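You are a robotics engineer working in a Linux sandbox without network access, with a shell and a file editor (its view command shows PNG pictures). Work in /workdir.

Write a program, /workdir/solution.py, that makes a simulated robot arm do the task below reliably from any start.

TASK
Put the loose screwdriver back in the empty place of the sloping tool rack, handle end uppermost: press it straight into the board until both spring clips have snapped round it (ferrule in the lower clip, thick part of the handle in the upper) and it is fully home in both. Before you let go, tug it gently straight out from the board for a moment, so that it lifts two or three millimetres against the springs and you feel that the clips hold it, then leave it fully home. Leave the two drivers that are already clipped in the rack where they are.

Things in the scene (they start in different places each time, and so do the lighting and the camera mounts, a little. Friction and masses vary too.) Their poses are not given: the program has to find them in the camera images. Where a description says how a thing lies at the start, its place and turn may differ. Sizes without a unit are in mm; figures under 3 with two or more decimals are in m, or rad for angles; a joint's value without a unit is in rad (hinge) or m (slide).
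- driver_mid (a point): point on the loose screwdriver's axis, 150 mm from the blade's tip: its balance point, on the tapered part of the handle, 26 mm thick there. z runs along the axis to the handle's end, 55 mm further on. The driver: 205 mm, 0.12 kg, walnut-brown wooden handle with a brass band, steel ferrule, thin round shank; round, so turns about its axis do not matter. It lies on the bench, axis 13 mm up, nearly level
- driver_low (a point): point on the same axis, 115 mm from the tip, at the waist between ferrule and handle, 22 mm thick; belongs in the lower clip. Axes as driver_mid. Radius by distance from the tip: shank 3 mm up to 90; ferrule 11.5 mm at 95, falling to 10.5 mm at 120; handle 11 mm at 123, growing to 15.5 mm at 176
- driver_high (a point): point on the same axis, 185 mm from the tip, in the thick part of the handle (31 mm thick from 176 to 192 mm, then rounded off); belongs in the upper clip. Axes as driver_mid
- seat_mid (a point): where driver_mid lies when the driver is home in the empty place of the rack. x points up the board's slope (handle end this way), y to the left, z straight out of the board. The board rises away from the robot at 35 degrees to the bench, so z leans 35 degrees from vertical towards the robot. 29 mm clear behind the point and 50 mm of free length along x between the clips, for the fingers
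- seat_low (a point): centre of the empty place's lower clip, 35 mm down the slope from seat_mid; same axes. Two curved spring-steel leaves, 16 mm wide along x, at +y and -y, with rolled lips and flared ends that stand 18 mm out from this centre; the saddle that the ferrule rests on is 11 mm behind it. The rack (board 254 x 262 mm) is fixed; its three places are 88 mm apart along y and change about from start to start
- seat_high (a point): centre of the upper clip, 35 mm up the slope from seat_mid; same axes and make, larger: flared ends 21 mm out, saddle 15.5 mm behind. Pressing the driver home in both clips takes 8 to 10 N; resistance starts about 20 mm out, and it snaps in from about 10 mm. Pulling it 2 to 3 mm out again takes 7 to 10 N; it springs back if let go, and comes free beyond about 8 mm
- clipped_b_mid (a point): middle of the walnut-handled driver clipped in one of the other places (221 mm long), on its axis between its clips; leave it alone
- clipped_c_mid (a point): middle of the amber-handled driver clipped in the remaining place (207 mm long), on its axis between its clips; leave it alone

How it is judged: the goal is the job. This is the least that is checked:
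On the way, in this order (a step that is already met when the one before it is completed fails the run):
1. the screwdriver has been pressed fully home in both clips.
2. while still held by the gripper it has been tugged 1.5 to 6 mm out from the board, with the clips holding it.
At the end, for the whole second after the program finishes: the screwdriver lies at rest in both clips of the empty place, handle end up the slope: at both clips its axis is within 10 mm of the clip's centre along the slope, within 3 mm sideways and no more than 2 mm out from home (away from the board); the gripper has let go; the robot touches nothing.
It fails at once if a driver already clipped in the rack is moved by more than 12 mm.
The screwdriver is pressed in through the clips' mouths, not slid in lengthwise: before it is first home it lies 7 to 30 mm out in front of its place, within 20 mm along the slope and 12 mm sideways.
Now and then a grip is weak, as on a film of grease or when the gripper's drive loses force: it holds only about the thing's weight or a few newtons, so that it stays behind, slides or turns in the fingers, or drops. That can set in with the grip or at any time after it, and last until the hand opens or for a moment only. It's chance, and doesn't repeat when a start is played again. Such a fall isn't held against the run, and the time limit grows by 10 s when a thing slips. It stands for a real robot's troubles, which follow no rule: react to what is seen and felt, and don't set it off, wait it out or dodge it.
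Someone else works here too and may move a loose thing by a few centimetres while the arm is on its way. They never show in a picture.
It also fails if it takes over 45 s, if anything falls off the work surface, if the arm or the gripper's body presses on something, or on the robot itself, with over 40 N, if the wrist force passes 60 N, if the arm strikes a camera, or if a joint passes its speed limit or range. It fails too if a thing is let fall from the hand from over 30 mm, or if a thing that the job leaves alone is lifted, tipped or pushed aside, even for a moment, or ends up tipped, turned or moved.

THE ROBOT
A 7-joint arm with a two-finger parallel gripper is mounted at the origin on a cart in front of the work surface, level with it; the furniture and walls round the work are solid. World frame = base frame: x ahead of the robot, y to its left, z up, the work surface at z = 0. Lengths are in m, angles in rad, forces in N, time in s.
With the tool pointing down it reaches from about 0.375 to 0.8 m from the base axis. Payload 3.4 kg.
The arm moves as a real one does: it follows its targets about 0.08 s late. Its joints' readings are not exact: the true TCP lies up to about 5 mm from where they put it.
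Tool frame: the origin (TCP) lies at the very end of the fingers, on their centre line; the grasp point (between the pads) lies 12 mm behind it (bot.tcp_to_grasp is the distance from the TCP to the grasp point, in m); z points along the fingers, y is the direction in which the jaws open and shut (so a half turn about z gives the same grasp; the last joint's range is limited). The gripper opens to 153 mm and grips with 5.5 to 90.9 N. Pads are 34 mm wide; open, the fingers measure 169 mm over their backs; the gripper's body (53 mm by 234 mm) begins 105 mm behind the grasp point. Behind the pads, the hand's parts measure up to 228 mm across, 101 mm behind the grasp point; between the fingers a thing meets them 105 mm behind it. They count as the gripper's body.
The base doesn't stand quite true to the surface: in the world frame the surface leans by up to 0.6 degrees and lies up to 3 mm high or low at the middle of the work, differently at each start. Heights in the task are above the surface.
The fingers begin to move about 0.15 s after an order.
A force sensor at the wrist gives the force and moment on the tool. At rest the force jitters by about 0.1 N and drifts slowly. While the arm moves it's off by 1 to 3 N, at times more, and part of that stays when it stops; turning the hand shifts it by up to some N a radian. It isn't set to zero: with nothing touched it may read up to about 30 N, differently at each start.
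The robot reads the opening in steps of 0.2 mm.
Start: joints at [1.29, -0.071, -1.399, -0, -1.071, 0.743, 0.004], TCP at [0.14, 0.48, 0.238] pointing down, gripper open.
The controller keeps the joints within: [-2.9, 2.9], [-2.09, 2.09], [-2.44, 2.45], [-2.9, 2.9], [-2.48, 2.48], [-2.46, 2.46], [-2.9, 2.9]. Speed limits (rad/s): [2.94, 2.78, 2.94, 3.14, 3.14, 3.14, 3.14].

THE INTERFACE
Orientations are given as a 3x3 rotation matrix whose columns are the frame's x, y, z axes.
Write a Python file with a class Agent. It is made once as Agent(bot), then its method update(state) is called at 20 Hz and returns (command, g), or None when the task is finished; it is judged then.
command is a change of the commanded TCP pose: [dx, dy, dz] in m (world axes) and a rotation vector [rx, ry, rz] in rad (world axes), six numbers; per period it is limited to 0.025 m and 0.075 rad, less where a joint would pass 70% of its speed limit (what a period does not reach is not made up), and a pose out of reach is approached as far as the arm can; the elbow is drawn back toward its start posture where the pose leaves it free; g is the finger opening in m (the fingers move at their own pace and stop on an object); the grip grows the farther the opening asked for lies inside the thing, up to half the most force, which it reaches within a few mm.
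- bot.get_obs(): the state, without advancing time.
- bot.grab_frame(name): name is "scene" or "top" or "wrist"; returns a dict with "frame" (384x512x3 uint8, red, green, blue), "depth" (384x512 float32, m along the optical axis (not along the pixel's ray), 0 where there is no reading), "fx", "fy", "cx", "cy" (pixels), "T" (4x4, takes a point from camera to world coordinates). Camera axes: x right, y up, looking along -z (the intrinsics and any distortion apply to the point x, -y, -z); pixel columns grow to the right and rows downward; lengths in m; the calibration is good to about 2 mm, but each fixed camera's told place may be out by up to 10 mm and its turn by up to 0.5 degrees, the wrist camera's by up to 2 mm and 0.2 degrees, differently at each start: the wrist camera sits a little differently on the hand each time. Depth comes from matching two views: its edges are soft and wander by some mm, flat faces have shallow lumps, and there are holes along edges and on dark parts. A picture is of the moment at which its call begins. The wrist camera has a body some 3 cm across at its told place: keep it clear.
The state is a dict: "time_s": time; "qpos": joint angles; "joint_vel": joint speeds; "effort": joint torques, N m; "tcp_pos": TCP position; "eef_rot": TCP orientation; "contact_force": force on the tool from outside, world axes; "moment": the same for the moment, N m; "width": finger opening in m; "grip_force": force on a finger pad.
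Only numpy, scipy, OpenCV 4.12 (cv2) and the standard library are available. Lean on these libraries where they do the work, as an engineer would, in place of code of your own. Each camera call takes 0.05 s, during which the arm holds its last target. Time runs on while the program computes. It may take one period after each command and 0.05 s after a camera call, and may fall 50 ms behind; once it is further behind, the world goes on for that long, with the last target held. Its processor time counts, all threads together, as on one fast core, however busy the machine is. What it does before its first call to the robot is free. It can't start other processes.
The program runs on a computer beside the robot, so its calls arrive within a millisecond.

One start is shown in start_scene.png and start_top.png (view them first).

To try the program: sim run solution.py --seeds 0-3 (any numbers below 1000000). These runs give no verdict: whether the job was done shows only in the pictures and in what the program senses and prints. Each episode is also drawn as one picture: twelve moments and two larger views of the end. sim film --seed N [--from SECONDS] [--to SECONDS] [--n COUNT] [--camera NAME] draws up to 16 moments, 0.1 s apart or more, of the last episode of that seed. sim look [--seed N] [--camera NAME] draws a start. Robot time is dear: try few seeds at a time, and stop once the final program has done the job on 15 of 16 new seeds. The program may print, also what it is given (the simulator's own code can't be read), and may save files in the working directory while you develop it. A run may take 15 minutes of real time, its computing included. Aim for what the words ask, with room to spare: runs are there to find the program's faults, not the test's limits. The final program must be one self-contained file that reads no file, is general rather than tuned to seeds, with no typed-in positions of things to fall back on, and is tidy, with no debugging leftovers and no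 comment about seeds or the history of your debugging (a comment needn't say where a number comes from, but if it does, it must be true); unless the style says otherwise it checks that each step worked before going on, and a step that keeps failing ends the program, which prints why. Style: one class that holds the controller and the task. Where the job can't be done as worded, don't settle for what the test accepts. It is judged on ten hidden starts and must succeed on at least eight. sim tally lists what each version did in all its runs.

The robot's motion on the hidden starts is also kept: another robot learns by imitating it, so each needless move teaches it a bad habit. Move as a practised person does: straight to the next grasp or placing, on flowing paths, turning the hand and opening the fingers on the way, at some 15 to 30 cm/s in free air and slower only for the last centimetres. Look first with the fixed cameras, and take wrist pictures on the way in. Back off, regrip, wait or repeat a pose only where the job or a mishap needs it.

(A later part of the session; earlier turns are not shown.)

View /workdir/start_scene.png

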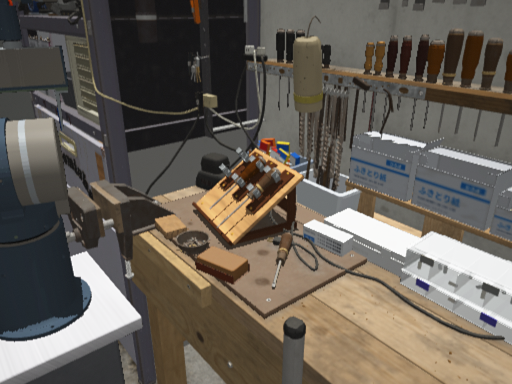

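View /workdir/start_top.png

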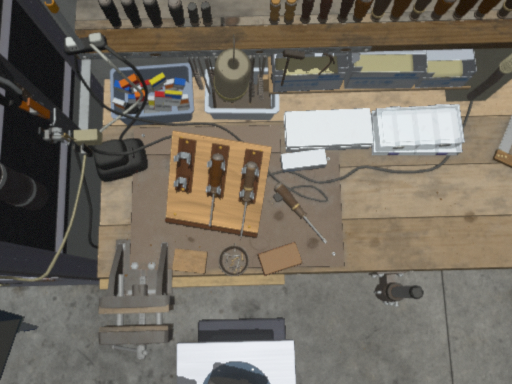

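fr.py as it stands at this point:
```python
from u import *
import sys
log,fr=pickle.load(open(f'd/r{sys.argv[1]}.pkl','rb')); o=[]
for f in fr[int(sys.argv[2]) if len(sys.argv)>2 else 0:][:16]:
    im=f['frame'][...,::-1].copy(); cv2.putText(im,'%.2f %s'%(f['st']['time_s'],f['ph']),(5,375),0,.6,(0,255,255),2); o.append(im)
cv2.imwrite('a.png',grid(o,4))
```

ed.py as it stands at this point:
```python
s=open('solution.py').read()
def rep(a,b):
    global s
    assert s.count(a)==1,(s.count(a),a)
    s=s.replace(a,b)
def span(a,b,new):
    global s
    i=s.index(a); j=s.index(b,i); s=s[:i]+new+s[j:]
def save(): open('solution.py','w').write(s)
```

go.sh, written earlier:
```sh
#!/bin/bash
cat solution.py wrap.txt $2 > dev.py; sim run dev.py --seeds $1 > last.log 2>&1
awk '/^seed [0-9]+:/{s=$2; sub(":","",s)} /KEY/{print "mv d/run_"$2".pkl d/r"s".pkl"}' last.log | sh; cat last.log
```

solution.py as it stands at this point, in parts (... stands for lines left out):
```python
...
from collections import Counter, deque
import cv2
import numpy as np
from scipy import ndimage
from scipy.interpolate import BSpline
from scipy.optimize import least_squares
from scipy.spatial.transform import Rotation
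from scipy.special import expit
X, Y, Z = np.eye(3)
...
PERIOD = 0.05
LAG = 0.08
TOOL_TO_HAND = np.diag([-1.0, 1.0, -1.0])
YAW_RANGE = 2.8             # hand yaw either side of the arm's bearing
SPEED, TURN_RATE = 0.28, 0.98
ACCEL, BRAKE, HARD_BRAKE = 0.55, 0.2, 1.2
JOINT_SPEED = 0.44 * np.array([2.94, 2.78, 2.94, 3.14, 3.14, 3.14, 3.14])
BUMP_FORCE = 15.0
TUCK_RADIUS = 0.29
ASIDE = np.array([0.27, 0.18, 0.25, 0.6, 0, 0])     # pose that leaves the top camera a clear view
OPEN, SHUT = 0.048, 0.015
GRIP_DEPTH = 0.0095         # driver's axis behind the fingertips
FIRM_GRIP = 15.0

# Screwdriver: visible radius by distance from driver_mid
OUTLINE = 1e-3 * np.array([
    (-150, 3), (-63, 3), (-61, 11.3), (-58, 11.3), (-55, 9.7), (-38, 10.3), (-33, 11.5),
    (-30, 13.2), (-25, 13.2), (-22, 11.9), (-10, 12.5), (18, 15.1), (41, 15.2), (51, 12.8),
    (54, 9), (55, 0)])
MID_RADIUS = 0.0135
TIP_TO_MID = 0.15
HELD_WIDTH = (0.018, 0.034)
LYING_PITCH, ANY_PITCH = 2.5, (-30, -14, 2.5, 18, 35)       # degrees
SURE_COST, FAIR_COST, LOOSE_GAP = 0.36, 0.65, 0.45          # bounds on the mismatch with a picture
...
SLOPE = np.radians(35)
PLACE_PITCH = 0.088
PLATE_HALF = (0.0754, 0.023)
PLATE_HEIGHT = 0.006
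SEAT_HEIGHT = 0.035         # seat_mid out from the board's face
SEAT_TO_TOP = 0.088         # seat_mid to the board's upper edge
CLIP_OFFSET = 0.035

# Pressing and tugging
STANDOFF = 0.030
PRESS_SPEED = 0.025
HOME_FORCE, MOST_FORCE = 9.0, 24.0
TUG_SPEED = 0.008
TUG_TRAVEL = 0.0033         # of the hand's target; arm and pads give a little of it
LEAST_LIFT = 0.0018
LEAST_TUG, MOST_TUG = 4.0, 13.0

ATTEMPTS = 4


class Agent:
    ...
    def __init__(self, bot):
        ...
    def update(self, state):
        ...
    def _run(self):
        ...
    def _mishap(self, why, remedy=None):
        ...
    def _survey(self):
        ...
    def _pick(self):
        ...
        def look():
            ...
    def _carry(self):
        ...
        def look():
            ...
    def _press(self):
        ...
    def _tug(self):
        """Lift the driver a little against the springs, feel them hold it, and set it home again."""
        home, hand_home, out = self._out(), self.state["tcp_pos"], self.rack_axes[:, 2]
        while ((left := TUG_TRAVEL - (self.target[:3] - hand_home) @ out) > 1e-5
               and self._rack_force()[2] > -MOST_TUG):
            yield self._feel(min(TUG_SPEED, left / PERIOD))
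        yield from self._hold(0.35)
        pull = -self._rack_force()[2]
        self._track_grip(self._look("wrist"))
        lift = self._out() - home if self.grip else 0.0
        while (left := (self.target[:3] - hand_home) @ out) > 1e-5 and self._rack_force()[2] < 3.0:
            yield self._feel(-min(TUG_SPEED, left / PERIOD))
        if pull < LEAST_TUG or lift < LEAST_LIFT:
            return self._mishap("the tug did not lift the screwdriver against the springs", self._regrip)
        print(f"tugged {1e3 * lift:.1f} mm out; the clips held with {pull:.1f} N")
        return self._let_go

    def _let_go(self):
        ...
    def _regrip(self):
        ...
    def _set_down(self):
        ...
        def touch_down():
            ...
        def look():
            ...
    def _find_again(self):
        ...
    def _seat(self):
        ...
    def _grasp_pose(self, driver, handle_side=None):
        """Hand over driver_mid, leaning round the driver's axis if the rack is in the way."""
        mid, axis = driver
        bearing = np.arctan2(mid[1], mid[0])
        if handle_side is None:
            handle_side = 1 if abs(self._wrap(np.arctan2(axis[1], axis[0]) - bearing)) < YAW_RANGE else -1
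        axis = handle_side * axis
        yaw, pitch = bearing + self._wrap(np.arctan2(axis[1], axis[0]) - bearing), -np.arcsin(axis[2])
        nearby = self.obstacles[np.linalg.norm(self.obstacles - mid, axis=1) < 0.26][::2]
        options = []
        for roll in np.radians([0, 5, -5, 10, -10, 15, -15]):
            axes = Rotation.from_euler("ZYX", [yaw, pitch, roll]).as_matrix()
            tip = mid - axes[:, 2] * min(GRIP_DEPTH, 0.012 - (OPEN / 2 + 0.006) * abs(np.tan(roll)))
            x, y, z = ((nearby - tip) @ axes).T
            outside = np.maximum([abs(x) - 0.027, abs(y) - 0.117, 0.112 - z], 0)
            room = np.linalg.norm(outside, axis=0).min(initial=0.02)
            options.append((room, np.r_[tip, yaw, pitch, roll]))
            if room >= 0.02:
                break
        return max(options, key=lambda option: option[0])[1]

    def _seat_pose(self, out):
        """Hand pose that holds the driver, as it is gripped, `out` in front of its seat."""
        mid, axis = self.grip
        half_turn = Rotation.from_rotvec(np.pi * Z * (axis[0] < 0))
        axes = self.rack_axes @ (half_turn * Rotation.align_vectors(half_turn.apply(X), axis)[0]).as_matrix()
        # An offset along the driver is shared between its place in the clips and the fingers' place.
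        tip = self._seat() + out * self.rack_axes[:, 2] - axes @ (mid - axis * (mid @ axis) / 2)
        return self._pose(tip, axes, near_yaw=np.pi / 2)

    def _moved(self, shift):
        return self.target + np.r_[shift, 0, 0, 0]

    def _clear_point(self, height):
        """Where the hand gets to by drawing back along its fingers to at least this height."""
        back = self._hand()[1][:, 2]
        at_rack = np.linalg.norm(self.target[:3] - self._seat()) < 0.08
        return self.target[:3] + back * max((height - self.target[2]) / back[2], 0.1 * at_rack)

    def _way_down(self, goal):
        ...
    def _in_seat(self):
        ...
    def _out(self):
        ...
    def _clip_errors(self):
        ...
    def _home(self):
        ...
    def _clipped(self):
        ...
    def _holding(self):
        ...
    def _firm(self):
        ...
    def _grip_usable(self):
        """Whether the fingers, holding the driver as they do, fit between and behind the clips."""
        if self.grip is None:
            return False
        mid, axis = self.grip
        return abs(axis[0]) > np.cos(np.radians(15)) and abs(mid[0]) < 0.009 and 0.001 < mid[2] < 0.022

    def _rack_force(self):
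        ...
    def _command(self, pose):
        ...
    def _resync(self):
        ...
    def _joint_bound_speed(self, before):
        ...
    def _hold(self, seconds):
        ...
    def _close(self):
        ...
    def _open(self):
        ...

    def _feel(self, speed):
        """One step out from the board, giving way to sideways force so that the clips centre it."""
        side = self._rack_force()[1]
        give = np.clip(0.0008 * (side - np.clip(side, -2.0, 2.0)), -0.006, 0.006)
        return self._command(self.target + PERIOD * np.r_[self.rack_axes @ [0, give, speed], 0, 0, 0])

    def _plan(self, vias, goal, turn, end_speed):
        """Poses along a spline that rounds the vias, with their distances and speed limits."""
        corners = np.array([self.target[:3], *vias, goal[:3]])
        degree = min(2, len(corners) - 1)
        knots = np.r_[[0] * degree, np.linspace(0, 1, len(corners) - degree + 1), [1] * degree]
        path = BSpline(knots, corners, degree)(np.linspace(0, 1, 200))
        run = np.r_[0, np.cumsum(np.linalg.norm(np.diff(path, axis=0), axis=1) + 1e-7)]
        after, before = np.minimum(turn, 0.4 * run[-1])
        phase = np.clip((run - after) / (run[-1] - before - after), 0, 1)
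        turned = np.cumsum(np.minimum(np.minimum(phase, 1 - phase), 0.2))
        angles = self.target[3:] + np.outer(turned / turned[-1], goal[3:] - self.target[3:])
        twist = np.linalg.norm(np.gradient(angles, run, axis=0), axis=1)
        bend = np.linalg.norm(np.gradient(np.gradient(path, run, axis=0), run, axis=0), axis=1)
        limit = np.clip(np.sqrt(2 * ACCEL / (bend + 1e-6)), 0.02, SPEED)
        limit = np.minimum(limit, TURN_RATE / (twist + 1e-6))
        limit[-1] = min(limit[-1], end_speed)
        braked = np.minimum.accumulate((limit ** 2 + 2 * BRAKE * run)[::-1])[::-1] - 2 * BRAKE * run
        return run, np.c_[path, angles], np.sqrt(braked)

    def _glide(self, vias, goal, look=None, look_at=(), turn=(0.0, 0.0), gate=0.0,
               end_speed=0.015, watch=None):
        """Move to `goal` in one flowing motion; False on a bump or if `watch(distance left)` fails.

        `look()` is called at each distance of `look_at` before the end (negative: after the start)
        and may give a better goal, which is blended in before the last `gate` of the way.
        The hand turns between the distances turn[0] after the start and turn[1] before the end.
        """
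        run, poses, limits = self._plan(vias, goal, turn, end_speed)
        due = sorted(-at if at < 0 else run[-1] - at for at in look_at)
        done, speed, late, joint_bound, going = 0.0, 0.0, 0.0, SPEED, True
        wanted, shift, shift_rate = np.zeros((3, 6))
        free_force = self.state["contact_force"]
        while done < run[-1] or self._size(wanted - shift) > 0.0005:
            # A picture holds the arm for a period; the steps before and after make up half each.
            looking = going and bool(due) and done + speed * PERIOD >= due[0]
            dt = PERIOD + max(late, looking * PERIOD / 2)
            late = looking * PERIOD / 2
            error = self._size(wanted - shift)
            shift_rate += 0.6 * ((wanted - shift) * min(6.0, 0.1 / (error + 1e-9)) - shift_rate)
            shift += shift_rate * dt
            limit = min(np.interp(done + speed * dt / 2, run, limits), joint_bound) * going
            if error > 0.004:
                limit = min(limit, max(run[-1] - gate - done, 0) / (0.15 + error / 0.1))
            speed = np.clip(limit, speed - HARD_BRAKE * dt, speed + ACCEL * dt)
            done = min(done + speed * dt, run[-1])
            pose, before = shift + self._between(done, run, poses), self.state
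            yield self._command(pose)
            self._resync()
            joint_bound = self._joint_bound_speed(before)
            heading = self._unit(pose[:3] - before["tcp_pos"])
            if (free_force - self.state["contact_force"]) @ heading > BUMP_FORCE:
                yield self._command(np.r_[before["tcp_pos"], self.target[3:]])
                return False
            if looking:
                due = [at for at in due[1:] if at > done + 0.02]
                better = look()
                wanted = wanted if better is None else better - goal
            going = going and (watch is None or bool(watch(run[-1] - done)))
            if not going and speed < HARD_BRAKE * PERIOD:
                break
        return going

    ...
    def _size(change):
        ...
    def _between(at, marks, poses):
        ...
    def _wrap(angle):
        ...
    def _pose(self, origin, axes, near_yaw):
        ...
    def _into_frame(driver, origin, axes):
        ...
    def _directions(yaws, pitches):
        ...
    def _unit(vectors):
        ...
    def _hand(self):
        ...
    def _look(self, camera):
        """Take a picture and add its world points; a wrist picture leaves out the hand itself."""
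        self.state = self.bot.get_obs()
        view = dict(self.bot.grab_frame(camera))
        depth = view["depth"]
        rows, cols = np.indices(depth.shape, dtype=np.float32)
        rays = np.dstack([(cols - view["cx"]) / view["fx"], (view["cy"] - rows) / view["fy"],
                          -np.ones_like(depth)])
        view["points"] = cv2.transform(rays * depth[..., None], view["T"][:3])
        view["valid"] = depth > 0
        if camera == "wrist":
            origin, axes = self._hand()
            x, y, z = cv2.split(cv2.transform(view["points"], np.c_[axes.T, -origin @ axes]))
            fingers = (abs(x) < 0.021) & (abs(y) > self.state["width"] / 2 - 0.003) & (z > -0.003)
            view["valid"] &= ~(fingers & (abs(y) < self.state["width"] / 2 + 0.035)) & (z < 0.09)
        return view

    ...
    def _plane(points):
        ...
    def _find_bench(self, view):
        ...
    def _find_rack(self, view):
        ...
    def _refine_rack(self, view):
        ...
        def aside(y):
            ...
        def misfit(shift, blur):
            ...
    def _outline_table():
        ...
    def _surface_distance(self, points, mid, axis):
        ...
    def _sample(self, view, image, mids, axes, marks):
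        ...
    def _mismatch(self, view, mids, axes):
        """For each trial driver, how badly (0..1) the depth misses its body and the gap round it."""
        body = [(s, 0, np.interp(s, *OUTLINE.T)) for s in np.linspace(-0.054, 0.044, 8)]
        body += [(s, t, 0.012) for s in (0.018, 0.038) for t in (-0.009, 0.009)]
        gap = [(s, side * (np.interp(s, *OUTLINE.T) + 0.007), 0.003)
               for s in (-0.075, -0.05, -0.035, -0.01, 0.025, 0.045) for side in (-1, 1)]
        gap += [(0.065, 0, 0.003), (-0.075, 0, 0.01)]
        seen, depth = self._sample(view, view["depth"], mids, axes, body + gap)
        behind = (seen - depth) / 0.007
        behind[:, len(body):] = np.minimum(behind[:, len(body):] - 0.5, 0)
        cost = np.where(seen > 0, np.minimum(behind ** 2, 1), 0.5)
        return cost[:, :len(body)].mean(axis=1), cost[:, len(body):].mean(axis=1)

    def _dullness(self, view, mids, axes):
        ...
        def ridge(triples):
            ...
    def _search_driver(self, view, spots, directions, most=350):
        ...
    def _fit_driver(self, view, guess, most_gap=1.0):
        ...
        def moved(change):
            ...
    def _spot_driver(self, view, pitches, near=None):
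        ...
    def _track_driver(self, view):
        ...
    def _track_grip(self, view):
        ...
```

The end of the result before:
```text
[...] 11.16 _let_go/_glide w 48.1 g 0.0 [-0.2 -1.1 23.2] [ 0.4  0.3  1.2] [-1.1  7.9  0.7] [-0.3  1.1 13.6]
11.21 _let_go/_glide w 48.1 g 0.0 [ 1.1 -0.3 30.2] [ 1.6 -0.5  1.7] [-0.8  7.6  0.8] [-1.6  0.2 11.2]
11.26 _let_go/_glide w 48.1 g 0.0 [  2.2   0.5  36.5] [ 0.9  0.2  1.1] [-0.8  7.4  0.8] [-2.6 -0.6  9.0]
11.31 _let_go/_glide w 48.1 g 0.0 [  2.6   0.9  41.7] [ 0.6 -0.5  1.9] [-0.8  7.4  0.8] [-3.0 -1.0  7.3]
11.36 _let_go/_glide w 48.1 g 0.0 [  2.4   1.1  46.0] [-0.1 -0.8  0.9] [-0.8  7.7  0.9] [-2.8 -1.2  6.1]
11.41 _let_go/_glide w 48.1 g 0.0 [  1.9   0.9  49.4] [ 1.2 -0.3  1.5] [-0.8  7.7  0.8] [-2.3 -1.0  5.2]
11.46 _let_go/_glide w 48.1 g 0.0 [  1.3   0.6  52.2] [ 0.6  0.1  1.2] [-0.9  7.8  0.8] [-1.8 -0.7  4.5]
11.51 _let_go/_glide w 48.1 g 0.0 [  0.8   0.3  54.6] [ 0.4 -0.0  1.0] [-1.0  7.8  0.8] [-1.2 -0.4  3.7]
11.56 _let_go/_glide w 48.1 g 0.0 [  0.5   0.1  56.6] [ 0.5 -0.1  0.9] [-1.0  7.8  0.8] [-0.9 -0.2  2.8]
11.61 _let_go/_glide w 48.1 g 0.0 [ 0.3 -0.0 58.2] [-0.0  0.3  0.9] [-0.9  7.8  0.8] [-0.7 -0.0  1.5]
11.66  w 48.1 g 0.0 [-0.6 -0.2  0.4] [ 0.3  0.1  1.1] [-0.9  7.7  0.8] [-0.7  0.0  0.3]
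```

```bash
cd /workdir; python3 fr.py 2; cp d/r2.pkl d/moved2.pkl; cat > e4.py <<'E'
from ed import *
rep("FIRM_GRIP =","GRIP_SHIFT = 0.005          # towards the blade: the pads bear on the thick end of the taper\nFIRM_GRIP =")
rep("        axis = handle_side * axis\n","        mid, axis = mid - GRIP_SHIFT * axis, handle_side * axis\n")
span("        # An offset along","        return self._pose(tip",'''        # The fingers stay within GRIP_SHIFT of the middle between the clips.
        excess = mid @ axis - np.clip(mid @ axis, -GRIP_SHIFT, GRIP_SHIFT)
        tip = self._seat() + out * self.rack_axes[:, 2] - axes @ (mid - excess * axis)
''')
rep("        return abs(axis[0]) > np.cos(np.radians(15)) and abs(mid[0]) < 0.009 and 0.001 < mid[2] < 0.022",
"        return (abs(axis[0]) > np.cos(np.radians(15)) and abs(mid[0]) < GRIP_SHIFT + 0.005\n                and 0.001 < mid[2] < 0.022)")
save()
E
python3 e4.py; cat > t1.txt <<'E'
class Agent(Agent):
    def _tug(s):
        out=s.rack_axes[:,2]; h=s.state['tcp_pos']
        while (left:=.003-(s.target[:3]-h)@out)>1e-5: yield s._feel(min(.008,left/.05))
        for i in range(3):
            yield from s._hold(.2); s._track_grip(s._look('wrist'))
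        for k in range(3):
            print('pitch +1.5')
            for i in range(5):
                R=Rotation.from_rotvec(s.rack_axes[:,1]*np.radians(.3)); c=s._seat()+.005*s.rack_axes[:,0]
                yield s._command(s._pose(c+R.apply(s.target[:3]-c),(R*Rotation.from_euler('ZYX',s.target[3:])).as_matrix(),s.target[3]))
            for i in range(2):
                yield from s._hold(.2); s._track_grip(s._look('wrist'))
E
./go.sh 0 t1.txt | tail -n +9;  ./go.sh 5 t1.txt
```

View /workdir/a.png

```text
      4.12 _pick/_close/_hold w=48.1
      4.38 _pick/_close w=34.3
      4.47 _carry/_glide w=27.3
         4.83 grip [ 4.5 -1.   9.1] [-0.6  0.1]  
         5.38 grip [ 4.6 -1.2  9.1] [-0.6  0. ]  
         6.22 grip [ 4.6 -1.2  9.2] [-0.5 -0. ]  
         6.22 rack True [625.8  94.7 150. ] [-11.  -35.1   0.7]
         6.72 grip [ 4.7 -1.1  9.2] [-0.6 -0.1]  
         6.72 rack True [625.1  95.  148.8] [-11.2 -34.9   0.8]
         7.08 grip [ 4.5 -1.2  9.2] [-0.6  0. ] [ 1.2 -2.  46.7  1.2 -1.8 46.8] 
         7.08 rack True [625.1  94.7 148.7] [-11.4 -34.9   0.9]
      7.33 _press w=27.3
         8.18 grip [ 4.6 -1.3  9.5] [-0.7 -2.7] [ 0.5 -0.5 13.2  0.4 -0.4  9.8] [ 0.8 -0.7  7.3]
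         8.97 grip [ 4.5 -1.2  9.3] [-0.7 -0.5] [-0.3 -0.9  0.7 -0.3 -0.7 -0.1] [-1.8 -0.6 11.1]
      8.97 _tug w=27.3
      9.53 _tug/_hold w=27.3
         9.72 grip [ 4.7 -1.1  8.9] [-0.4  2.6] [ 0.9 -0.8  1.3  0.8 -0.4  4.5] [ 1.  -0.1 -7.8]
         9.97 grip [ 4.8 -1.2  8.9] [-0.4  2.5] [ 1.  -0.9  1.4  1.  -0.5  4.5] [ 1.   0.  -7.1]
         10.22 grip [ 4.5 -1.2  8.9] [-0.3  2.6] [ 0.7 -1.1  1.4  0.6 -0.4  4.5] [ 1.4  0.3 -7. ]
    pitch +1.5
      10.22 _tug w=27.3
      10.53 _tug/_hold w=27.3
         10.72 grip [ 4.6 -1.2  8.9] [-0.5  2.4] [ 1.1 -0.8  2.9  1.1 -0.3  3.9] [ 2.6  0.2 -5.9]
         10.97 grip [ 4.8 -1.2  9. ] [-0.4  2. ] [ 1.1 -0.9  3.2  1.1 -0.4  3.8] [ 2.5  0.6 -5.6]
    pitch +1.5
      10.97 _tug w=27.3
      11.28 _tug/_hold w=27.3
         11.47 grip [ 4.6 -1.2  9. ] [-0.5  1.8] [ 1.2 -0.9  4.3  1.2 -0.5  2.7] [ 2.1  0.7 -5.3]
         11.72 grip [ 4.6 -1.1  9.1] [-0.5  1.5] [ 1.2 -0.9  4.5  1.2 -0.6  2.7] [ 3.3  1.3 -6.6]
    pitch +1.5
      11.72 _tug w=27.3
      12.03 _tug/_hold w=27.3
         12.22 grip [ 4.7 -1.2  9. ] [-0.7  1.3] [ 1.3 -0.7  5.7  1.2 -0.6  1.7] [ 2.   1.1 -3.9]
         12.47 grip [ 4.6 -1.2  9. ] [-0.6  1.3] [ 1.1 -0.9  5.6  1.  -0.7  1.7] [ 2.4  1.6 -4.3]
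      12.47  w=27.3
      END [ 1.1 -0.9  5.6  1.  -0.7  1.7]
seed 0 drawn, picture: /workdir/pics/film_21_0.png
1 run
seed 5: ran (14.78 s, 0.08 s of it while the program computed)
  peaks (forces smoothed over 0.04 s; joint_speed as a share of its limit): {'wrist_N': 16.29, 'joint_speed': 0.61}
  printed:
      KEY 822235
      0.00 _pick/_glide w=152.8
         3.13 drv False [ 503.2 -236.5    9. ] [99.9 -2. ] -> [ 503.2 -236.5    9. ] [99.9 -2. ]
         3.48 drv True [ 503.2 -236.5    9. ] [99.9 -2. ] -> [ 512.8 -233.3   11.7] [100.5   3.3]
         3.78 drv True [ 512.8 -233.3   11.7] [100.5   3.3] -> [ 512.4 -233.8   11.8] [100.    3.1]
      4.48 _pick/_close/_hold w=48.1
      4.73 _pick/_close w=34.3
      4.83 _carry/_glide w=27.6
         5.18 grip [ 4.9 -1.   9.3] [-0.8  0.3]  
         6.33 grip [ 5.1 -1.1  9.3] [-0.7  0.2]  
         7.18 grip [ 4.8 -1.   9.4] [-0.9  0.1]  
         7.18 rack True [617.5  79.7 146.8] [ -5.1 -35.3   0.8]
         7.68 grip [ 4.7 -1.   9.4] [-0.9  0.3]  
         7.68 rack True [616.5  79.5 146. ] [ -5.3 -35.1   1. ]
         8.03 grip [ 4.7 -1.2  9.3] [-0.8  0.2] [ 0.8 -1.8 45.7  0.7 -1.7 45.6] 
         8.03 rack True [616.4  79.3 145.8] [ -5.2 -35.1   0.9]
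      8.28 _press w=27.6
         9.13 grip [ 4.8 -1.1  9.7] [-1.1 -2.3] [ 0.6 -0.2 13.   0.6 -0.4  9.9] [0.2 1.  6. ]
         9.93 grip [ 4.8 -1.1  9.5] [-1.  -0.5] [ 0.1 -0.3  0.8  0.1 -0.5 -0.1] [-2.6 -0.4 14.7]
      9.93 _tug w=27.6
      10.48 _tug/_hold w=27.6
         10.68 grip [ 4.9 -1.1  9.2] [-0.8  1.8] [ 0.8 -0.7  2.1  0.7 -0.5  4.1] [ 1.   0.9 -6.2]
         10.93 grip [ 4.7 -1.2  9. ] [-0.5  2.5] [ 0.5 -0.8  1.6  0.4 -0.4  4.4] [ 2.   1.3 -8.2]
         11.18 grip [ 4.7 -1.1  9. ] [-0.8  2.4] [ 0.5 -0.5  1.7  0.5 -0.4  4.4] [ 2.2  1.4 -8.5]
    pitch +1.5
      11.18 _tug w=27.6
      11.48 _tug/_hold w=27.6
         11.68 grip [ 4.7 -1.1  9. ] [-0.5  2.8] [ 0.7 -0.5  2.6  0.7 -0.1  4. ] [ 2.4  0.4 -5.4]
         11.93 grip [ 4.8 -1.1  9.1] [-0.7  2.1] [ 0.3 -0.5  3.1  0.3 -0.3  3.6] [ 1.   0.5 -4.2]
    pitch +1.5
      11.93 _tug w=27.6
      12.23 _tug/_hold w=27.6
         12.43 grip [ 4.8 -1.2  9. ] [-0.6  2.3] [ 1.6 -0.6  3.9  1.6 -0.3  2.8] [ 3.   0.3 -5.5]
         12.68 grip [ 4.9 -1.1  9. ] [-0.9  1.9] [ 1.2 -0.5  4.2  1.1 -0.5  2.6] [ 2.   0.8 -5.4]
    pitch +1.5
      12.68 _tug w=27.6
      12.98 _tug/_hold w=27.6
         13.18 grip [ 4.7 -1.   9.2] [-1.   1.4] [ 1.7 -0.2  5.7  1.5 -0.3  1.7] [ 2.8  0.4 -4.1]
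         13.43 grip [ 4.8 -1.1  9.2] [-1.   1.3] [ 0.5 -0.5  5.7  0.4 -0.7  1.6] [ 2.4  1.2 -3.5]
      13.43  w=27.6
      END [ 0.5 -0.5  5.7  0.4 -0.7  1.6]
seed 5 drawn, picture: /workdir/pics/film_22_5.png
1 run
```

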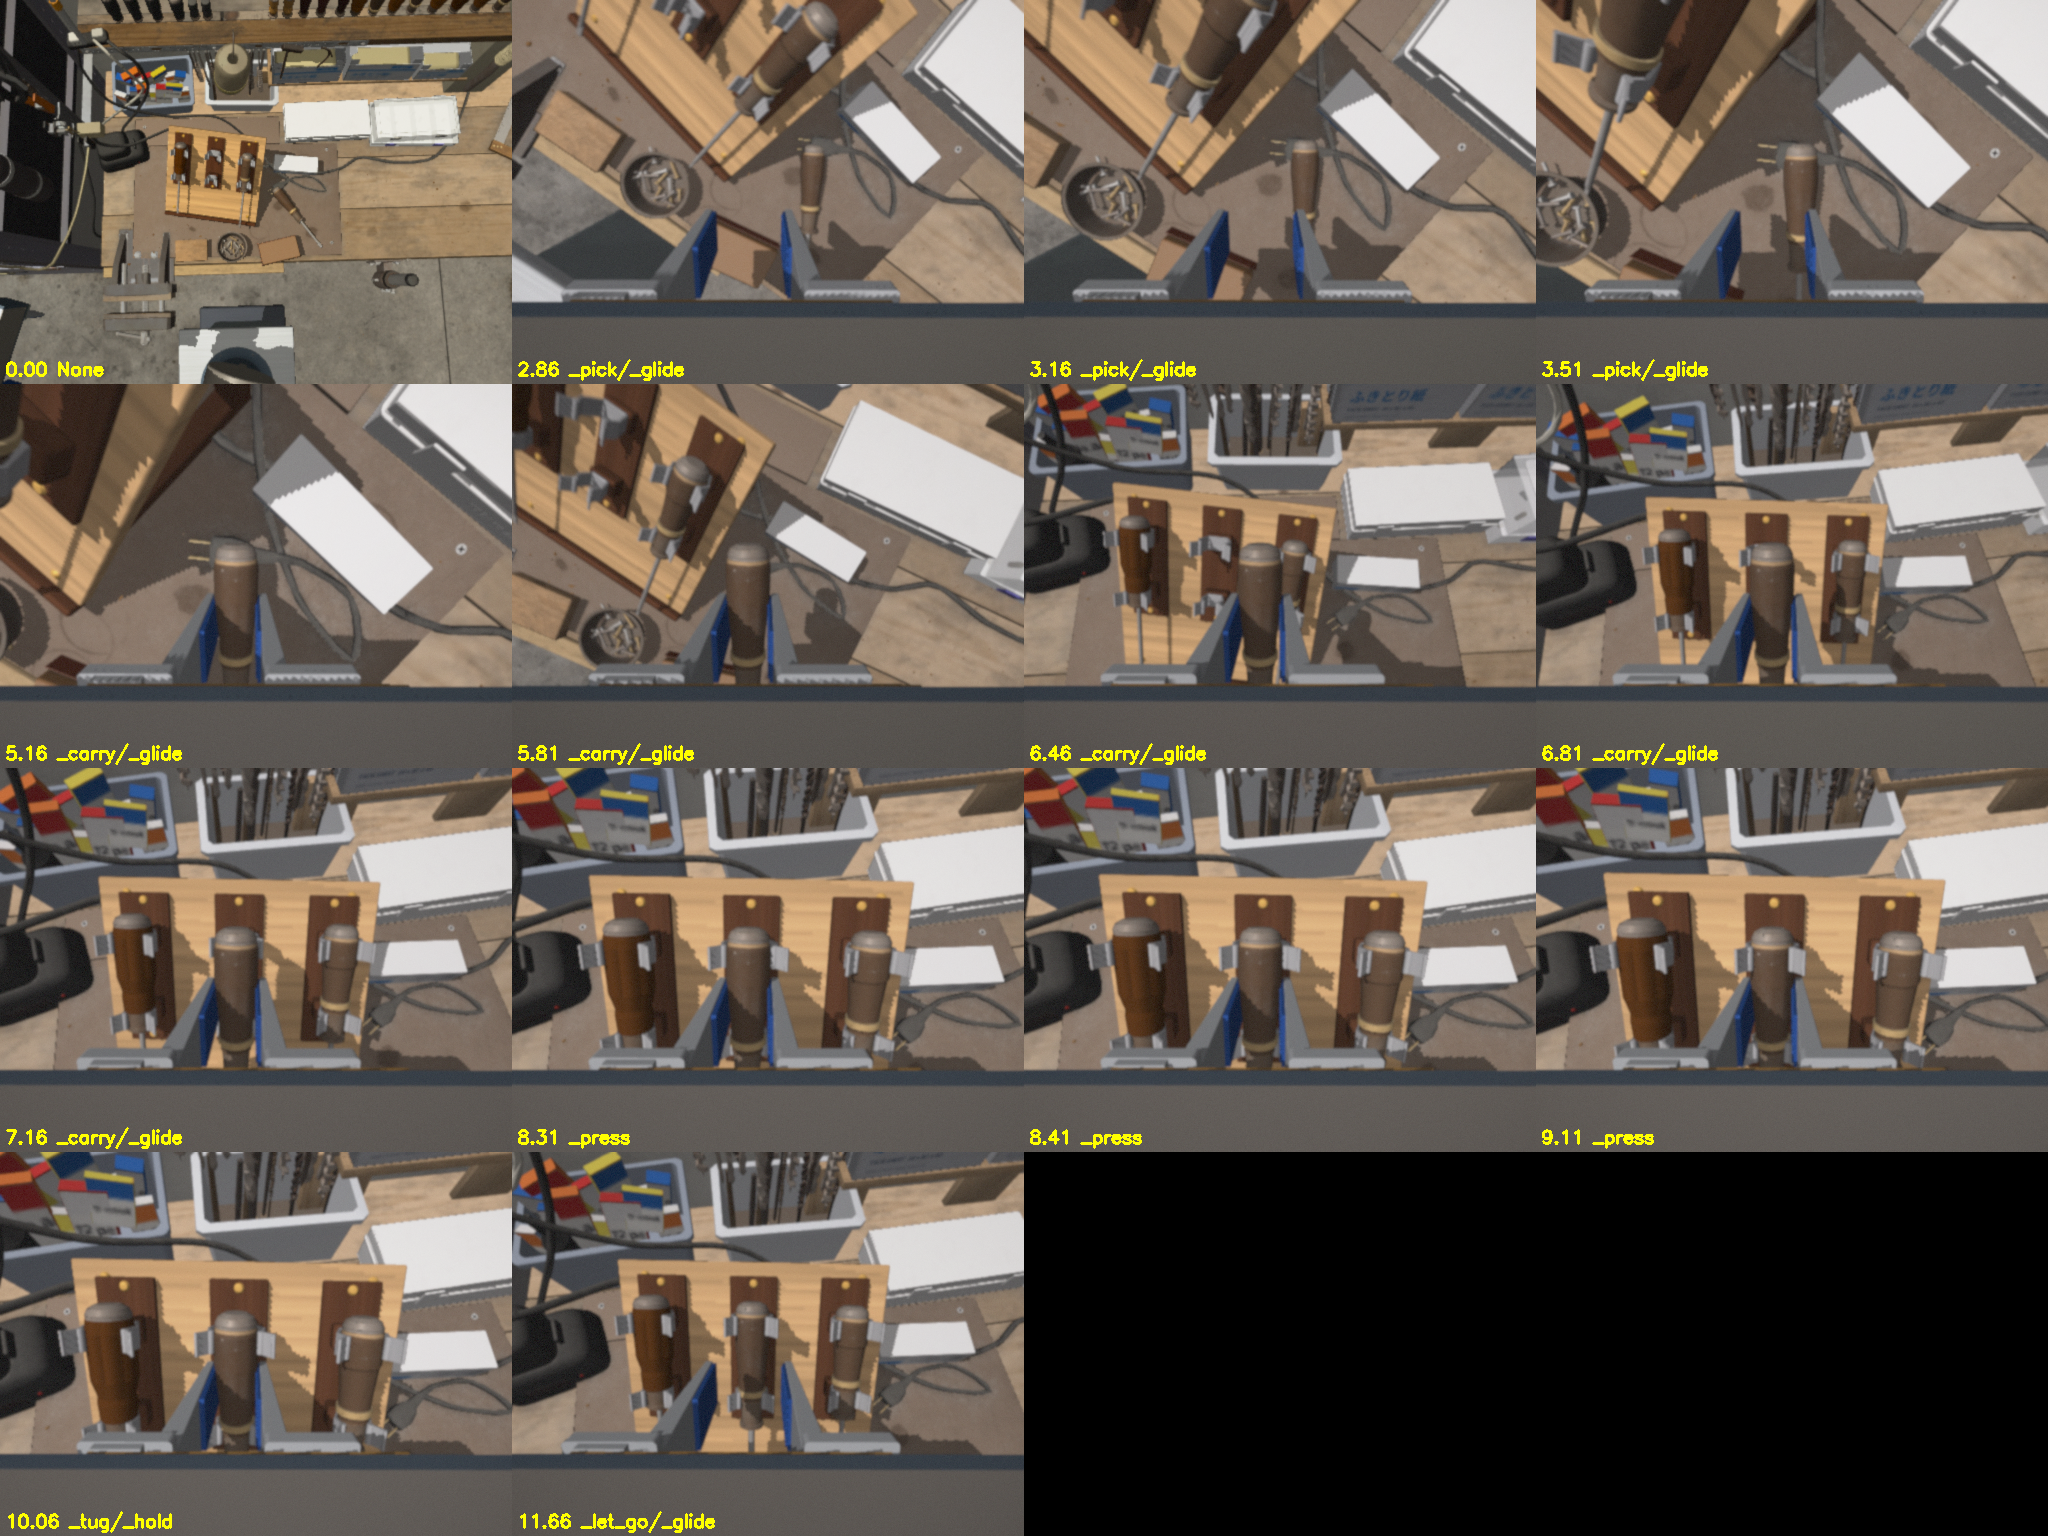

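```bash
cd /workdir; cat > e5.py <<'E'
from ed import *
span("        home, hand_home, out =","        return self._let_go",'''        home = self._clip_errors()[:, 2]
        resting = self._moved(0.0003 * self.rack_axes[:, 2])
        travel = TUG_LIFT + TUG_GIVE
        for _ in range(2):
            yield from self._ease(self._lifted(travel), most_push=np.inf)
            yield from self._hold(0.3)
            self._track_grip(self._look("wrist"))
            pull = (self.force_zero - np.mean(self.forces, axis=0)) @ self.rack_axes[:, 2]
            lifts = self._clip_errors()[:, 2] - home if self.grip else np.zeros(2)
            travel = TUG_LIFT - lifts
            if pull < LEAST_TUG or not 0.0008 < max(abs(travel)) < 0.002:
                break
        yield from self._ease(resting, most_push=3.0)
        if pull < LEAST_TUG or min(lifts) < LEAST_LIFT:
            return self._mishap("the tug did not lift the screwdriver against the springs", self._regrip)
        print("tugged {:.1f} and {:.1f} mm out; the clips held with {:.1f} N".format(*1e3 * lifts, pull))
''')
rep("    def _clear_point(",'''    def _lifted(self, travel):
        """The commanded pose, moved out from the board by `travel` at the lower and the upper clip."""
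        tip = Rotation.from_rotvec((travel[0] - travel[1]) / (2 * CLIP_OFFSET) * self.rack_axes[:, 1])
        origin = self._seat() + tip.apply(self.target[:3] - self._seat()) + travel.mean() * self.rack_axes[:, 2]
        axes = (tip * Rotation.from_euler("ZYX", self.target[3:])).as_matrix()
        return self._pose(origin, axes, near_yaw=self.target[3])

    def _clear_point(''')
rep("    def _plan(",'''    def _ease(self, goal, most_push):
        """Creep to a pose close by while in the clips, stopping short if they resist too much."""
        steps = int(self._size(goal - self.target) / (TUG_SPEED * PERIOD)) + 1
        for pose in np.linspace(self.target, goal, steps + 1)[1:]:
            if not -MOST_TUG < self._rack_force()[2] < most_push:
                break
            yield self._command(pose)

    def _plan(''')
span("TUG_TRAVEL =","\nATTEMPTS","""TUG_LIFT, LEAST_LIFT = 0.0026, 0.0017
TUG_GIVE = np.array([0.0020, -0.0006])      # lost at each clip as the pads twist under the pull
LEAST_TUG, MOST_TUG = 3.0, 14.0
""")
rep("& (z < 0.09)\n","& (z < 0.09)\n            view[\"depth\"] = depth * view[\"valid\"]\n")
rep("np.minimum(behind ** 2, 1), 0.5)","np.minimum(behind ** 2, 1), 0.35)")
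rep("""                wanted = wanted if better is None else better - goal
""","""                wanted = wanted if better is None else better - goal
                if not due and self._size(wanted - shift) > 0.006 and done < run[-1] - gate:
                    due = [run[-1] - 0.8 * gate]        # a large late change deserves another look
""")
save()
E
python3 e5.py; ./go.sh 4-9 | grep -v 'rack True\|_close\|_hold\|drawn'
```

```text
seed 4: ran (25.53 s, 0.08 s of it while the program computed)
  peaks (forces smoothed over 0.04 s; joint_speed as a share of its limit): {'wrist_N': 21.4, 'joint_speed': 0.54}
  printed:
      KEY 730667
      0.00 _pick/_glide w=152.8
         3.08 drv True [ 530.  -199.6    6.2] [119.7   2.8] -> [ 547.1 -202.7   17.9] [119.7   2.8]
         3.38 drv True [ 547.1 -202.7   17.9] [119.7   2.8] -> [ 546.4 -202.2   17.4] [119.4   2.6]
         3.73 drv True [ 546.4 -202.2   17.4] [119.4   2.6] -> [ 545.8 -202.4   17.1] [119.3   2.6]
      4.78 _carry/_glide w=27.7
         5.13 grip [ 5.2 -0.5  8.3] [-0.7  0.1]  
         6.58 grip [ 5.  -0.5  8.4] [-0.8 -0.1]  
         7.68 grip [ 5.3 -0.6  8.4] [-0.8 -0.3]  
         8.13 grip [ 5.2 -0.6  8.4] [-0.8 -0.1]  
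         8.48 grip [ 5.1 -0.6  8.3] [-0.8 -0.1] [ 2.3 -1.  49.3  2.3 -1.  49.5] 
      8.73 _press w=27.7
         9.58 grip [ 5.  -0.6  8.6] [-0.6 -2.2] [ 0.9  0.3 13.   0.9  0.4 10.5] [ 1.9 -2.3  7.3]
         10.38 grip [ 5.2 -0.6  8.6] [-0.9 -0.9] [-0.2  0.3  0.9 -0.2  0.1 -0.1] [-2.1 -1.7 11.5]
      10.38 _tug/_ease w=27.7
         11.38 grip [ 5.1 -0.7  8. ] [-0.5  3.1] [0.7 0.  1.7 0.7 0.3 3.1] [ 0.8 -1.1 -7.6]
      11.38 _tug/_ease w=27.7
         12.18 grip [ 5.  -0.6  8.2] [-0.7  0.6] [1.  0.4 5.6 0.9 0.4 1.6] [ 2.4 -1.8 -3.6]
      12.18 _tug/_ease w=27.7
    13.3 s: the tug did not lift the screwdriver against the springs
      13.28 _regrip/_open w=27.7
         13.53 grip [ 3.6 -2.1  8.3] [-1.1 -0.9] [ 0.   0.1  0.7  0.  -0.2  0. ] [1.3 0.8 1.4]
      13.53 _regrip/_glide w=41.1
         14.18 grip [ 4.3 -0.6  9.9] [-1.  -0.7] [-0.1  0.5  0.7 -0.1  0.2  0.1] [-0.1 -2.1  4. ]
      14.18 _press w=27.9
         14.48 grip [ 4.  -0.6 10. ] [-0.8 -0.8] [-0.3  0.4  0.7 -0.4  0.3 -0.1] [-2.5 -2.1 15.2]
      14.48 _tug/_ease w=27.9
         15.48 grip [ 4.2 -0.7  9.5] [-0.7  2.1] [-1.1  0.1  1.4 -1.1  0.1  1.4] [-0.6 -1.8 -8.2]
      15.48 _tug/_ease w=27.9
         16.08 grip [ 4.3 -0.7  9.2] [-0.5  3.8] [-0.9 -0.1  2.3 -0.9  0.3  3.7] [-0.5 -1.6 -7.5]
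      16.08 _tug/_ease w=27.7
    16.9 s: the tug did not lift the screwdriver against the springs
      16.93 _regrip/_open w=27.7
         17.18 grip [ 3.2 -2.  10. ] [-1.1 -1.1] [-0.2  0.2  1.  -0.2 -0.2 -0.1] [0.  0.3 0.4]
      17.18 _regrip/_glide w=41.2
         17.83 grip [ 4.  -0.6 10.1] [-0.7 -0.6] [-0.8  0.2  0.9 -0.8  0.3  0.1] [ 0.3 -2.   1.7]
      17.83 _press w=27.9
         18.08 grip [ 4.  -0.7 10.1] [-0.6 -0.6] [-0.8  0.   0.7 -0.8  0.2 -0.1] [-1.2 -1.1 11.6]
      18.08 _tug/_ease w=27.9
         19.08 grip [ 4.2 -0.6  9.6] [-0.8  2.3] [-1.   0.1  1.7 -1.   0.1  1.8] [-0.4 -1.5 -8.8]
      19.08 _tug/_ease w=27.9
         19.68 grip [ 4.1 -0.7  9.3] [-0.5  4.7] [-1.  -0.1  1.7 -1.   0.3  3.9] [ -1.2  -1.3 -10.2]
      19.68 _tug/_ease w=27.9
    20.5 s: the tug did not lift the screwdriver against the springs
      20.53 _regrip/_open w=27.9
         20.78 grip [ 2.9 -2.  10. ] [-1.  -0.6] [-0.7  0.   0.8 -0.7 -0.2  0. ] [-0.2  0.3  0.2]
      20.78 _regrip/_glide w=41.2
         21.43 grip [ 3.5 -0.7  9.9] [-0.8 -0.5] [-1.2  0.3  0.9 -1.2  0.2  0. ] [ 0.7 -2.6  1.5]
      21.43 _press w=27.9
         21.68 grip [ 3.5 -0.5 10.1] [-0.7 -0.6] [-1.2  0.2  0.9 -1.2  0.2 -0.1] [-0.6 -1.  10.5]
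      21.68 _tug/_ease w=27.9
         22.68 grip [ 3.8 -0.7  9.5] [-0.7  2.6] [-1.4  0.   1.6 -1.4  0.1  1.8] [ 0.  -1.4 -9.2]
      22.68 _tug/_ease w=27.9
         23.33 grip [ 3.8 -0.7  9.1] [-0.4  5.1] [-1.3 -0.2  1.7 -1.3  0.3  3.8] [ -0.5  -1.4 -11.4]
      23.33 _tug/_ease w=27.9
    24.2 s: the tug did not lift the screwdriver against the springs; giving up
      24.23  w=27.9
      END [-0.8 -0.2 -3.1 -1.   0.2  2.4]
seed 5: ran (15.08 s, 0.08 s of it while the program computed)
  peaks (forces smoothed over 0.04 s; joint_speed as a share of its limit): {'wrist_N': 16.23, 'joint_speed': 0.59}
  printed:
      KEY 822235
      0.00 _pick/_glide w=152.8
         3.13 drv False [ 503.  -233.9    8.1] [100.6   1.1] -> [ 503.  -233.9    8.1] [100.6   1.1]
         3.43 drv True [ 503.  -233.9    8.1] [100.6   1.1] -> [ 512.9 -233.7   11.9] [100.2   3.3]
         3.78 drv True [ 512.9 -233.7   11.9] [100.2   3.3] -> [ 512.5 -234.    11.9] [100.    3.2]
      4.83 _carry/_glide w=27.6
         5.18 grip [ 5.  -1.   9.2] [-1.   0.1]  
         6.33 grip [ 4.9 -1.1  9.3] [-0.9  0.2]  
         7.23 grip [ 4.9 -1.2  9.3] [-0.9  0.2]  
         7.68 grip [ 5.  -1.   9.3] [-1.   0.2]  
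         8.03 grip [ 4.9 -1.1  9.3] [-1.   0.2] [ 1.3 -1.3 47.   1.3 -1.3 47.1] 
      8.28 _press w=27.6
         9.13 grip [ 5.  -1.1  9.6] [-1.1 -1.9] [ 0.3  0.1 12.4  0.3 -0.   9.9] [ 0.1 -0.2  6.2]
         9.93 grip [ 4.9 -1.   9.5] [-1.  -0.5] [0.1 0.1 0.8 0.  0.  0. ] [-2.3 -2.1 13.7]
      9.93 _tug/_ease w=27.6
         10.93 grip [ 4.9 -1.2  8.8] [-0.7  3.1] [ 0.9 -0.3  1.9  0.9  0.1  3. ] [ 1.8 -1.1 -5.9]
      10.93 _tug/_ease w=27.6
         11.63 grip [ 4.7 -1.   8.9] [-0.7  2.5] [ 0.4 -0.1  4.   0.4  0.2  2.4] [ 2.7 -0.6 -7.4]
      11.63 _tug/_ease w=27.6
    tugged 3.1 and 2.4 mm out; the clips held with 6.6 N
      12.63 _let_go/_open w=27.6
      12.88 _let_go/_glide w=41.1
    done: the screwdriver is home in both clips
      13.73  w=48.1
      END [-1.  -0.1  0.7 -1.  -0.3  0.3]
seed 6: ran (14.43 s, 0.08 s of it while the program computed)
  peaks (forces smoothed over 0.04 s; joint_speed as a share of its limit): {'wrist_N': 13.76, 'joint_speed': 0.36}
  printed:
      KEY 147896
      0.00 _pick/_glide w=152.8
         3.28 drv True [ 525.3 -295.8   17.9] [-7.6  4.8] -> [ 523.1 -291.1   19.5] [-9.   2.8]
         3.63 drv True [ 523.1 -291.1   19.5] [-9.   2.8] -> [ 523.1 -291.7   19.5] [-9.   2.6]
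         3.93 drv True [ 523.1 -291.7   19.5] [-9.   2.6] -> [ 523.5 -292.3   19.3] [-9.1  2.5]
      4.98 _carry/_glide w=27.4
         5.33 grip [ 4.8 -1.2  8.6] [-0.1  0.2]  
         6.28 grip [ 4.9 -1.3  8.7] [-0.2  0.1]  
         6.83 grip [ 4.8 -1.2  8.7] [-0.1  0.1]  
         7.18 grip [ 4.8 -1.2  8.7] [-0.3  0.1]  
         7.53 grip [ 4.8 -1.2  8.7] [-0.1  0. ] [ 0.9 -1.9 47.5  0.9 -1.8 47.5] 
      7.78 _press w=27.4
         8.63 grip [ 4.5 -1.2  9. ] [-0.4 -2. ] [ 1.   0.6 12.9  0.9  0.2 10.5] [ 0.2 -2.   6.1]
         9.48 grip [ 5.  -1.2  8.9] [-0.2 -0.7] [ 0.2  0.2  0.6  0.2  0.2 -0.3] [-2.5 -1.9 12.6]
      9.48 _tug/_ease w=27.4
         10.48 grip [ 4.8 -1.3  8.4] [0.1 2.3] [1.2 0.2 2.2 1.2 0.5 2.6] [ 1.1 -1.9 -6.1]
      10.48 _tug/_ease w=27.4
         11.08 grip [ 4.8 -1.3  8.5] [0.1 1.8] [0.7 0.2 3.8 0.7 0.3 2.1] [ 2.1 -2.3 -6.8]
      11.08 _tug/_ease w=27.4
    tugged 3.1 and 2.4 mm out; the clips held with 5.9 N
      11.98 _let_go/_open w=27.4
      12.23 _let_go/_glide w=40.9
    done: the screwdriver is home in both clips
      13.08  w=48.1
      END [-0.7 -0.   0.5 -0.7 -0.2  0.1]
seed 7: ran (14.38 s, 0.08 s of it while the program computed)
  peaks (forces smoothed over 0.04 s; joint_speed as a share of its limit): {'wrist_N': 17.8, 'joint_speed': 0.41}
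  printed:
      KEY 593099
      0.00 _pick/_glide w=152.8
         3.73 drv True [ 534.8 -241.3   15.8] [-102.4    3.6] -> [ 534.6 -239.6   16. ] [-101.5    2. ]
         4.08 drv True [ 534.6 -239.6   16. ] [-101.5    2. ] -> [ 534.3 -241.1   16. ] [-101.3    2. ]
         4.38 drv True [ 534.3 -241.1   16. ] [-101.3    2. ] -> [ 534.  -241.9   16. ] [-101.6    2. ]
      5.43 _carry/_glide w=27.3
         5.78 grip [ 6.5 -0.2  8.6] [-0.1 -0.1]  
         6.48 grip [ 6.4 -0.2  8.5] [-0.3 -0.1]  
         7.53 grip [ 6.3 -0.3  8.6] [-0.  -0.1]  
         7.93 grip [ 6.3 -0.2  8.6] [-0.2 -0.1]  
         8.28 grip [ 6.5 -0.2  8.6] [-0.1 -0.1] [ 1.4  0.6 44.6  1.4  1.  44.4] 
      8.53 _press w=27.3
         9.38 grip [ 6.5 -0.2  9. ] [-0.3 -3.7] [ 3.   0.4 14.   2.9  0.2  9.9] [ 1.3 -1.5  7.7]
         10.23 grip [ 6.3 -0.3  8.7] [-0.2 -0.6] [ 1.   0.1  0.3  1.   0.  -0.3] [-3.5 -1.9 16.3]
      10.23 _tug/_ease w=27.3
         11.23 grip [ 6.4 -0.3  8.5] [0.1 2. ] [2.8 0.1 2.4 2.8 0.4 2.6] [ 1.9 -1.9 -6.7]
      11.23 _tug/_ease w=27.3
    tugged 2.1 and 2.8 mm out; the clips held with 6.3 N
      11.93 _let_go/_open w=27.3
      12.18 _let_go/_glide w=40.8
    done: the screwdriver is home in both clips
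      13.03  w=48.1
      END [1.1 0.2 0.6 1.1 0.2 0.2]
seed 8: ran (13.62 s, 0.07 s of it while the program computed)
  peaks (forces smoothed over 0.04 s; joint_speed as a share of its limit): {'wrist_N': 17.3, 'joint_speed': 0.39}; upsets: ['driver was moved 16 mm at 3.4 s']
  printed:
      KEY 648464
      0.00 _pick/_glide w=152.8
         3.32 drv True [ 458.7 -232.3   19.2] [-78.3   2. ] -> [ 463.5 -229.2   14.2] [-78.5   2.8]
         3.62 drv True [ 463.5 -229.2   14.2] [-78.5   2.8] -> [ 472.5 -216.    14.5] [-78.4   2.5]
         3.97 drv True [ 472.5 -216.    14.5] [-78.4   2.5] -> [ 472.3 -216.8   14.6] [-78.3   2.7]
      4.97 _carry/_glide w=27.3
         5.32 grip [ 5.7 -0.2  9.3] [0.1 0.2]  
         6.17 grip [ 5.4 -0.   9.3] [0.1 0.2]  
         6.97 grip [ 5.6 -0.1  9.3] [0.3 0.2]  
         7.27 grip [ 5.7 -0.1  9.3] [0.1 0.1]  
         7.62 grip [ 5.4 -0.1  9.4] [0.3 0.2] [ 0.8  0.3 47.7  0.8  0.7 47.8] 
      7.87 _press w=27.3
         8.72 grip [ 5.5 -0.1  9.6] [-0.1 -2.1] [ 1.6  0.3 12.6  1.5 -0.1 10.1] [ 0.8 -1.1  4.4]
         9.47 grip [ 5.3 -0.   9.5] [-0.  -0.3] [-0.4  0.3  0.9 -0.4 -0.1  0.3] [-4.  -1.7 14.6]
      9.47 _tug/_ease w=27.3
         10.47 grip [5.5 0.1 9. ] [0.3 2.7] [1.6 0.3 2.7 1.6 0.3 3.3] [ 1.1 -1.2 -6.8]
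      10.47 _tug/_ease w=27.3
    tugged 1.8 and 3.1 mm out; the clips held with 6.9 N
      11.17 _let_go/_open w=27.3
      11.42 _let_go/_glide w=40.8
    done: the screwdriver is home in both clips
      12.27  w=48.1
      END [-0.  -0.2  0.7 -0.  -0.2  0.4]
seed 9: ran (16.11 s, 0.11 s of it while the program computed)
  peaks (forces smoothed over 0.04 s; joint_speed as a share of its limit): {'wrist_N': 14.19, 'joint_speed': 0.49}; upsets: ['driver was moved 22 mm at 3.4 s']
  printed:
      KEY 782961
      0.00 _pick/_glide w=152.8
         3.06 drv True [ 484.5 -210.5   11.3] [145.7   5.9] -> [ 478.8 -213.4   15.8] [146.    2.7]
         3.36 drv True [ 478.8 -213.4   15.8] [146.    2.7] -> [ 478.7 -213.9   15.6] [145.5   2.7]
         3.71 drv True [ 478.7 -213.9   15.6] [145.5   2.7] -> [ 459.8 -225.7   15.6] [146.3   2.6]
         4.21 drv True [ 459.8 -225.7   15.6] [146.3   2.6] -> [ 459.7 -225.5   15.6] [145.8   2.5]
      5.01 _carry/_glide w=27.1
         5.36 grip [-4.8 -1.5  9.1] [-179.3    0.3]  
         7.61 grip [-5.1 -1.5  9.1] [-179.2    0.2]  
         9.16 grip [-4.9 -1.6  9.1] [-179.2    0.2]  
         9.66 grip [-4.9 -1.5  9.1] [-179.1    0.2]  
         10.01 grip [-5.  -1.4  9.2] [-179.4    0.2] [-0.2  0.2 47.5 -0.2 -0.1 47.5] 
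      10.26 _press w=27.1
         11.11 grip [-5.  -1.5  9.3] [-179.5   -1.9] [ 0.6  0.3 12.3  0.5  0.2  9.8] [1.1 0.6 5.8]
         11.96 grip [-4.6 -1.4  9.3] [-179.6   -0.2] [-0.9  0.2  0.4 -0.9  0.  -0.2] [-2.7 -0.9 12.8]
      11.96 _tug/_ease w=27.1
         12.96 grip [-4.8 -1.5  8.9] [-179.2    2.1] [0.5 0.1 2.8 0.5 0.3 2.5] [ 2.5 -0.  -6.5]
      12.96 _tug/_ease w=27.1
    tugged 2.4 and 2.7 mm out; the clips held with 6.0 N
      13.66 _let_go/_open w=27.1
      13.91 _let_go/_glide w=40.6
    done: the screwdriver is home in both clips
      14.76  w=48.1
      END [-0.6 -0.1  0.5 -0.6 -0.2  0.1]
6 run
```

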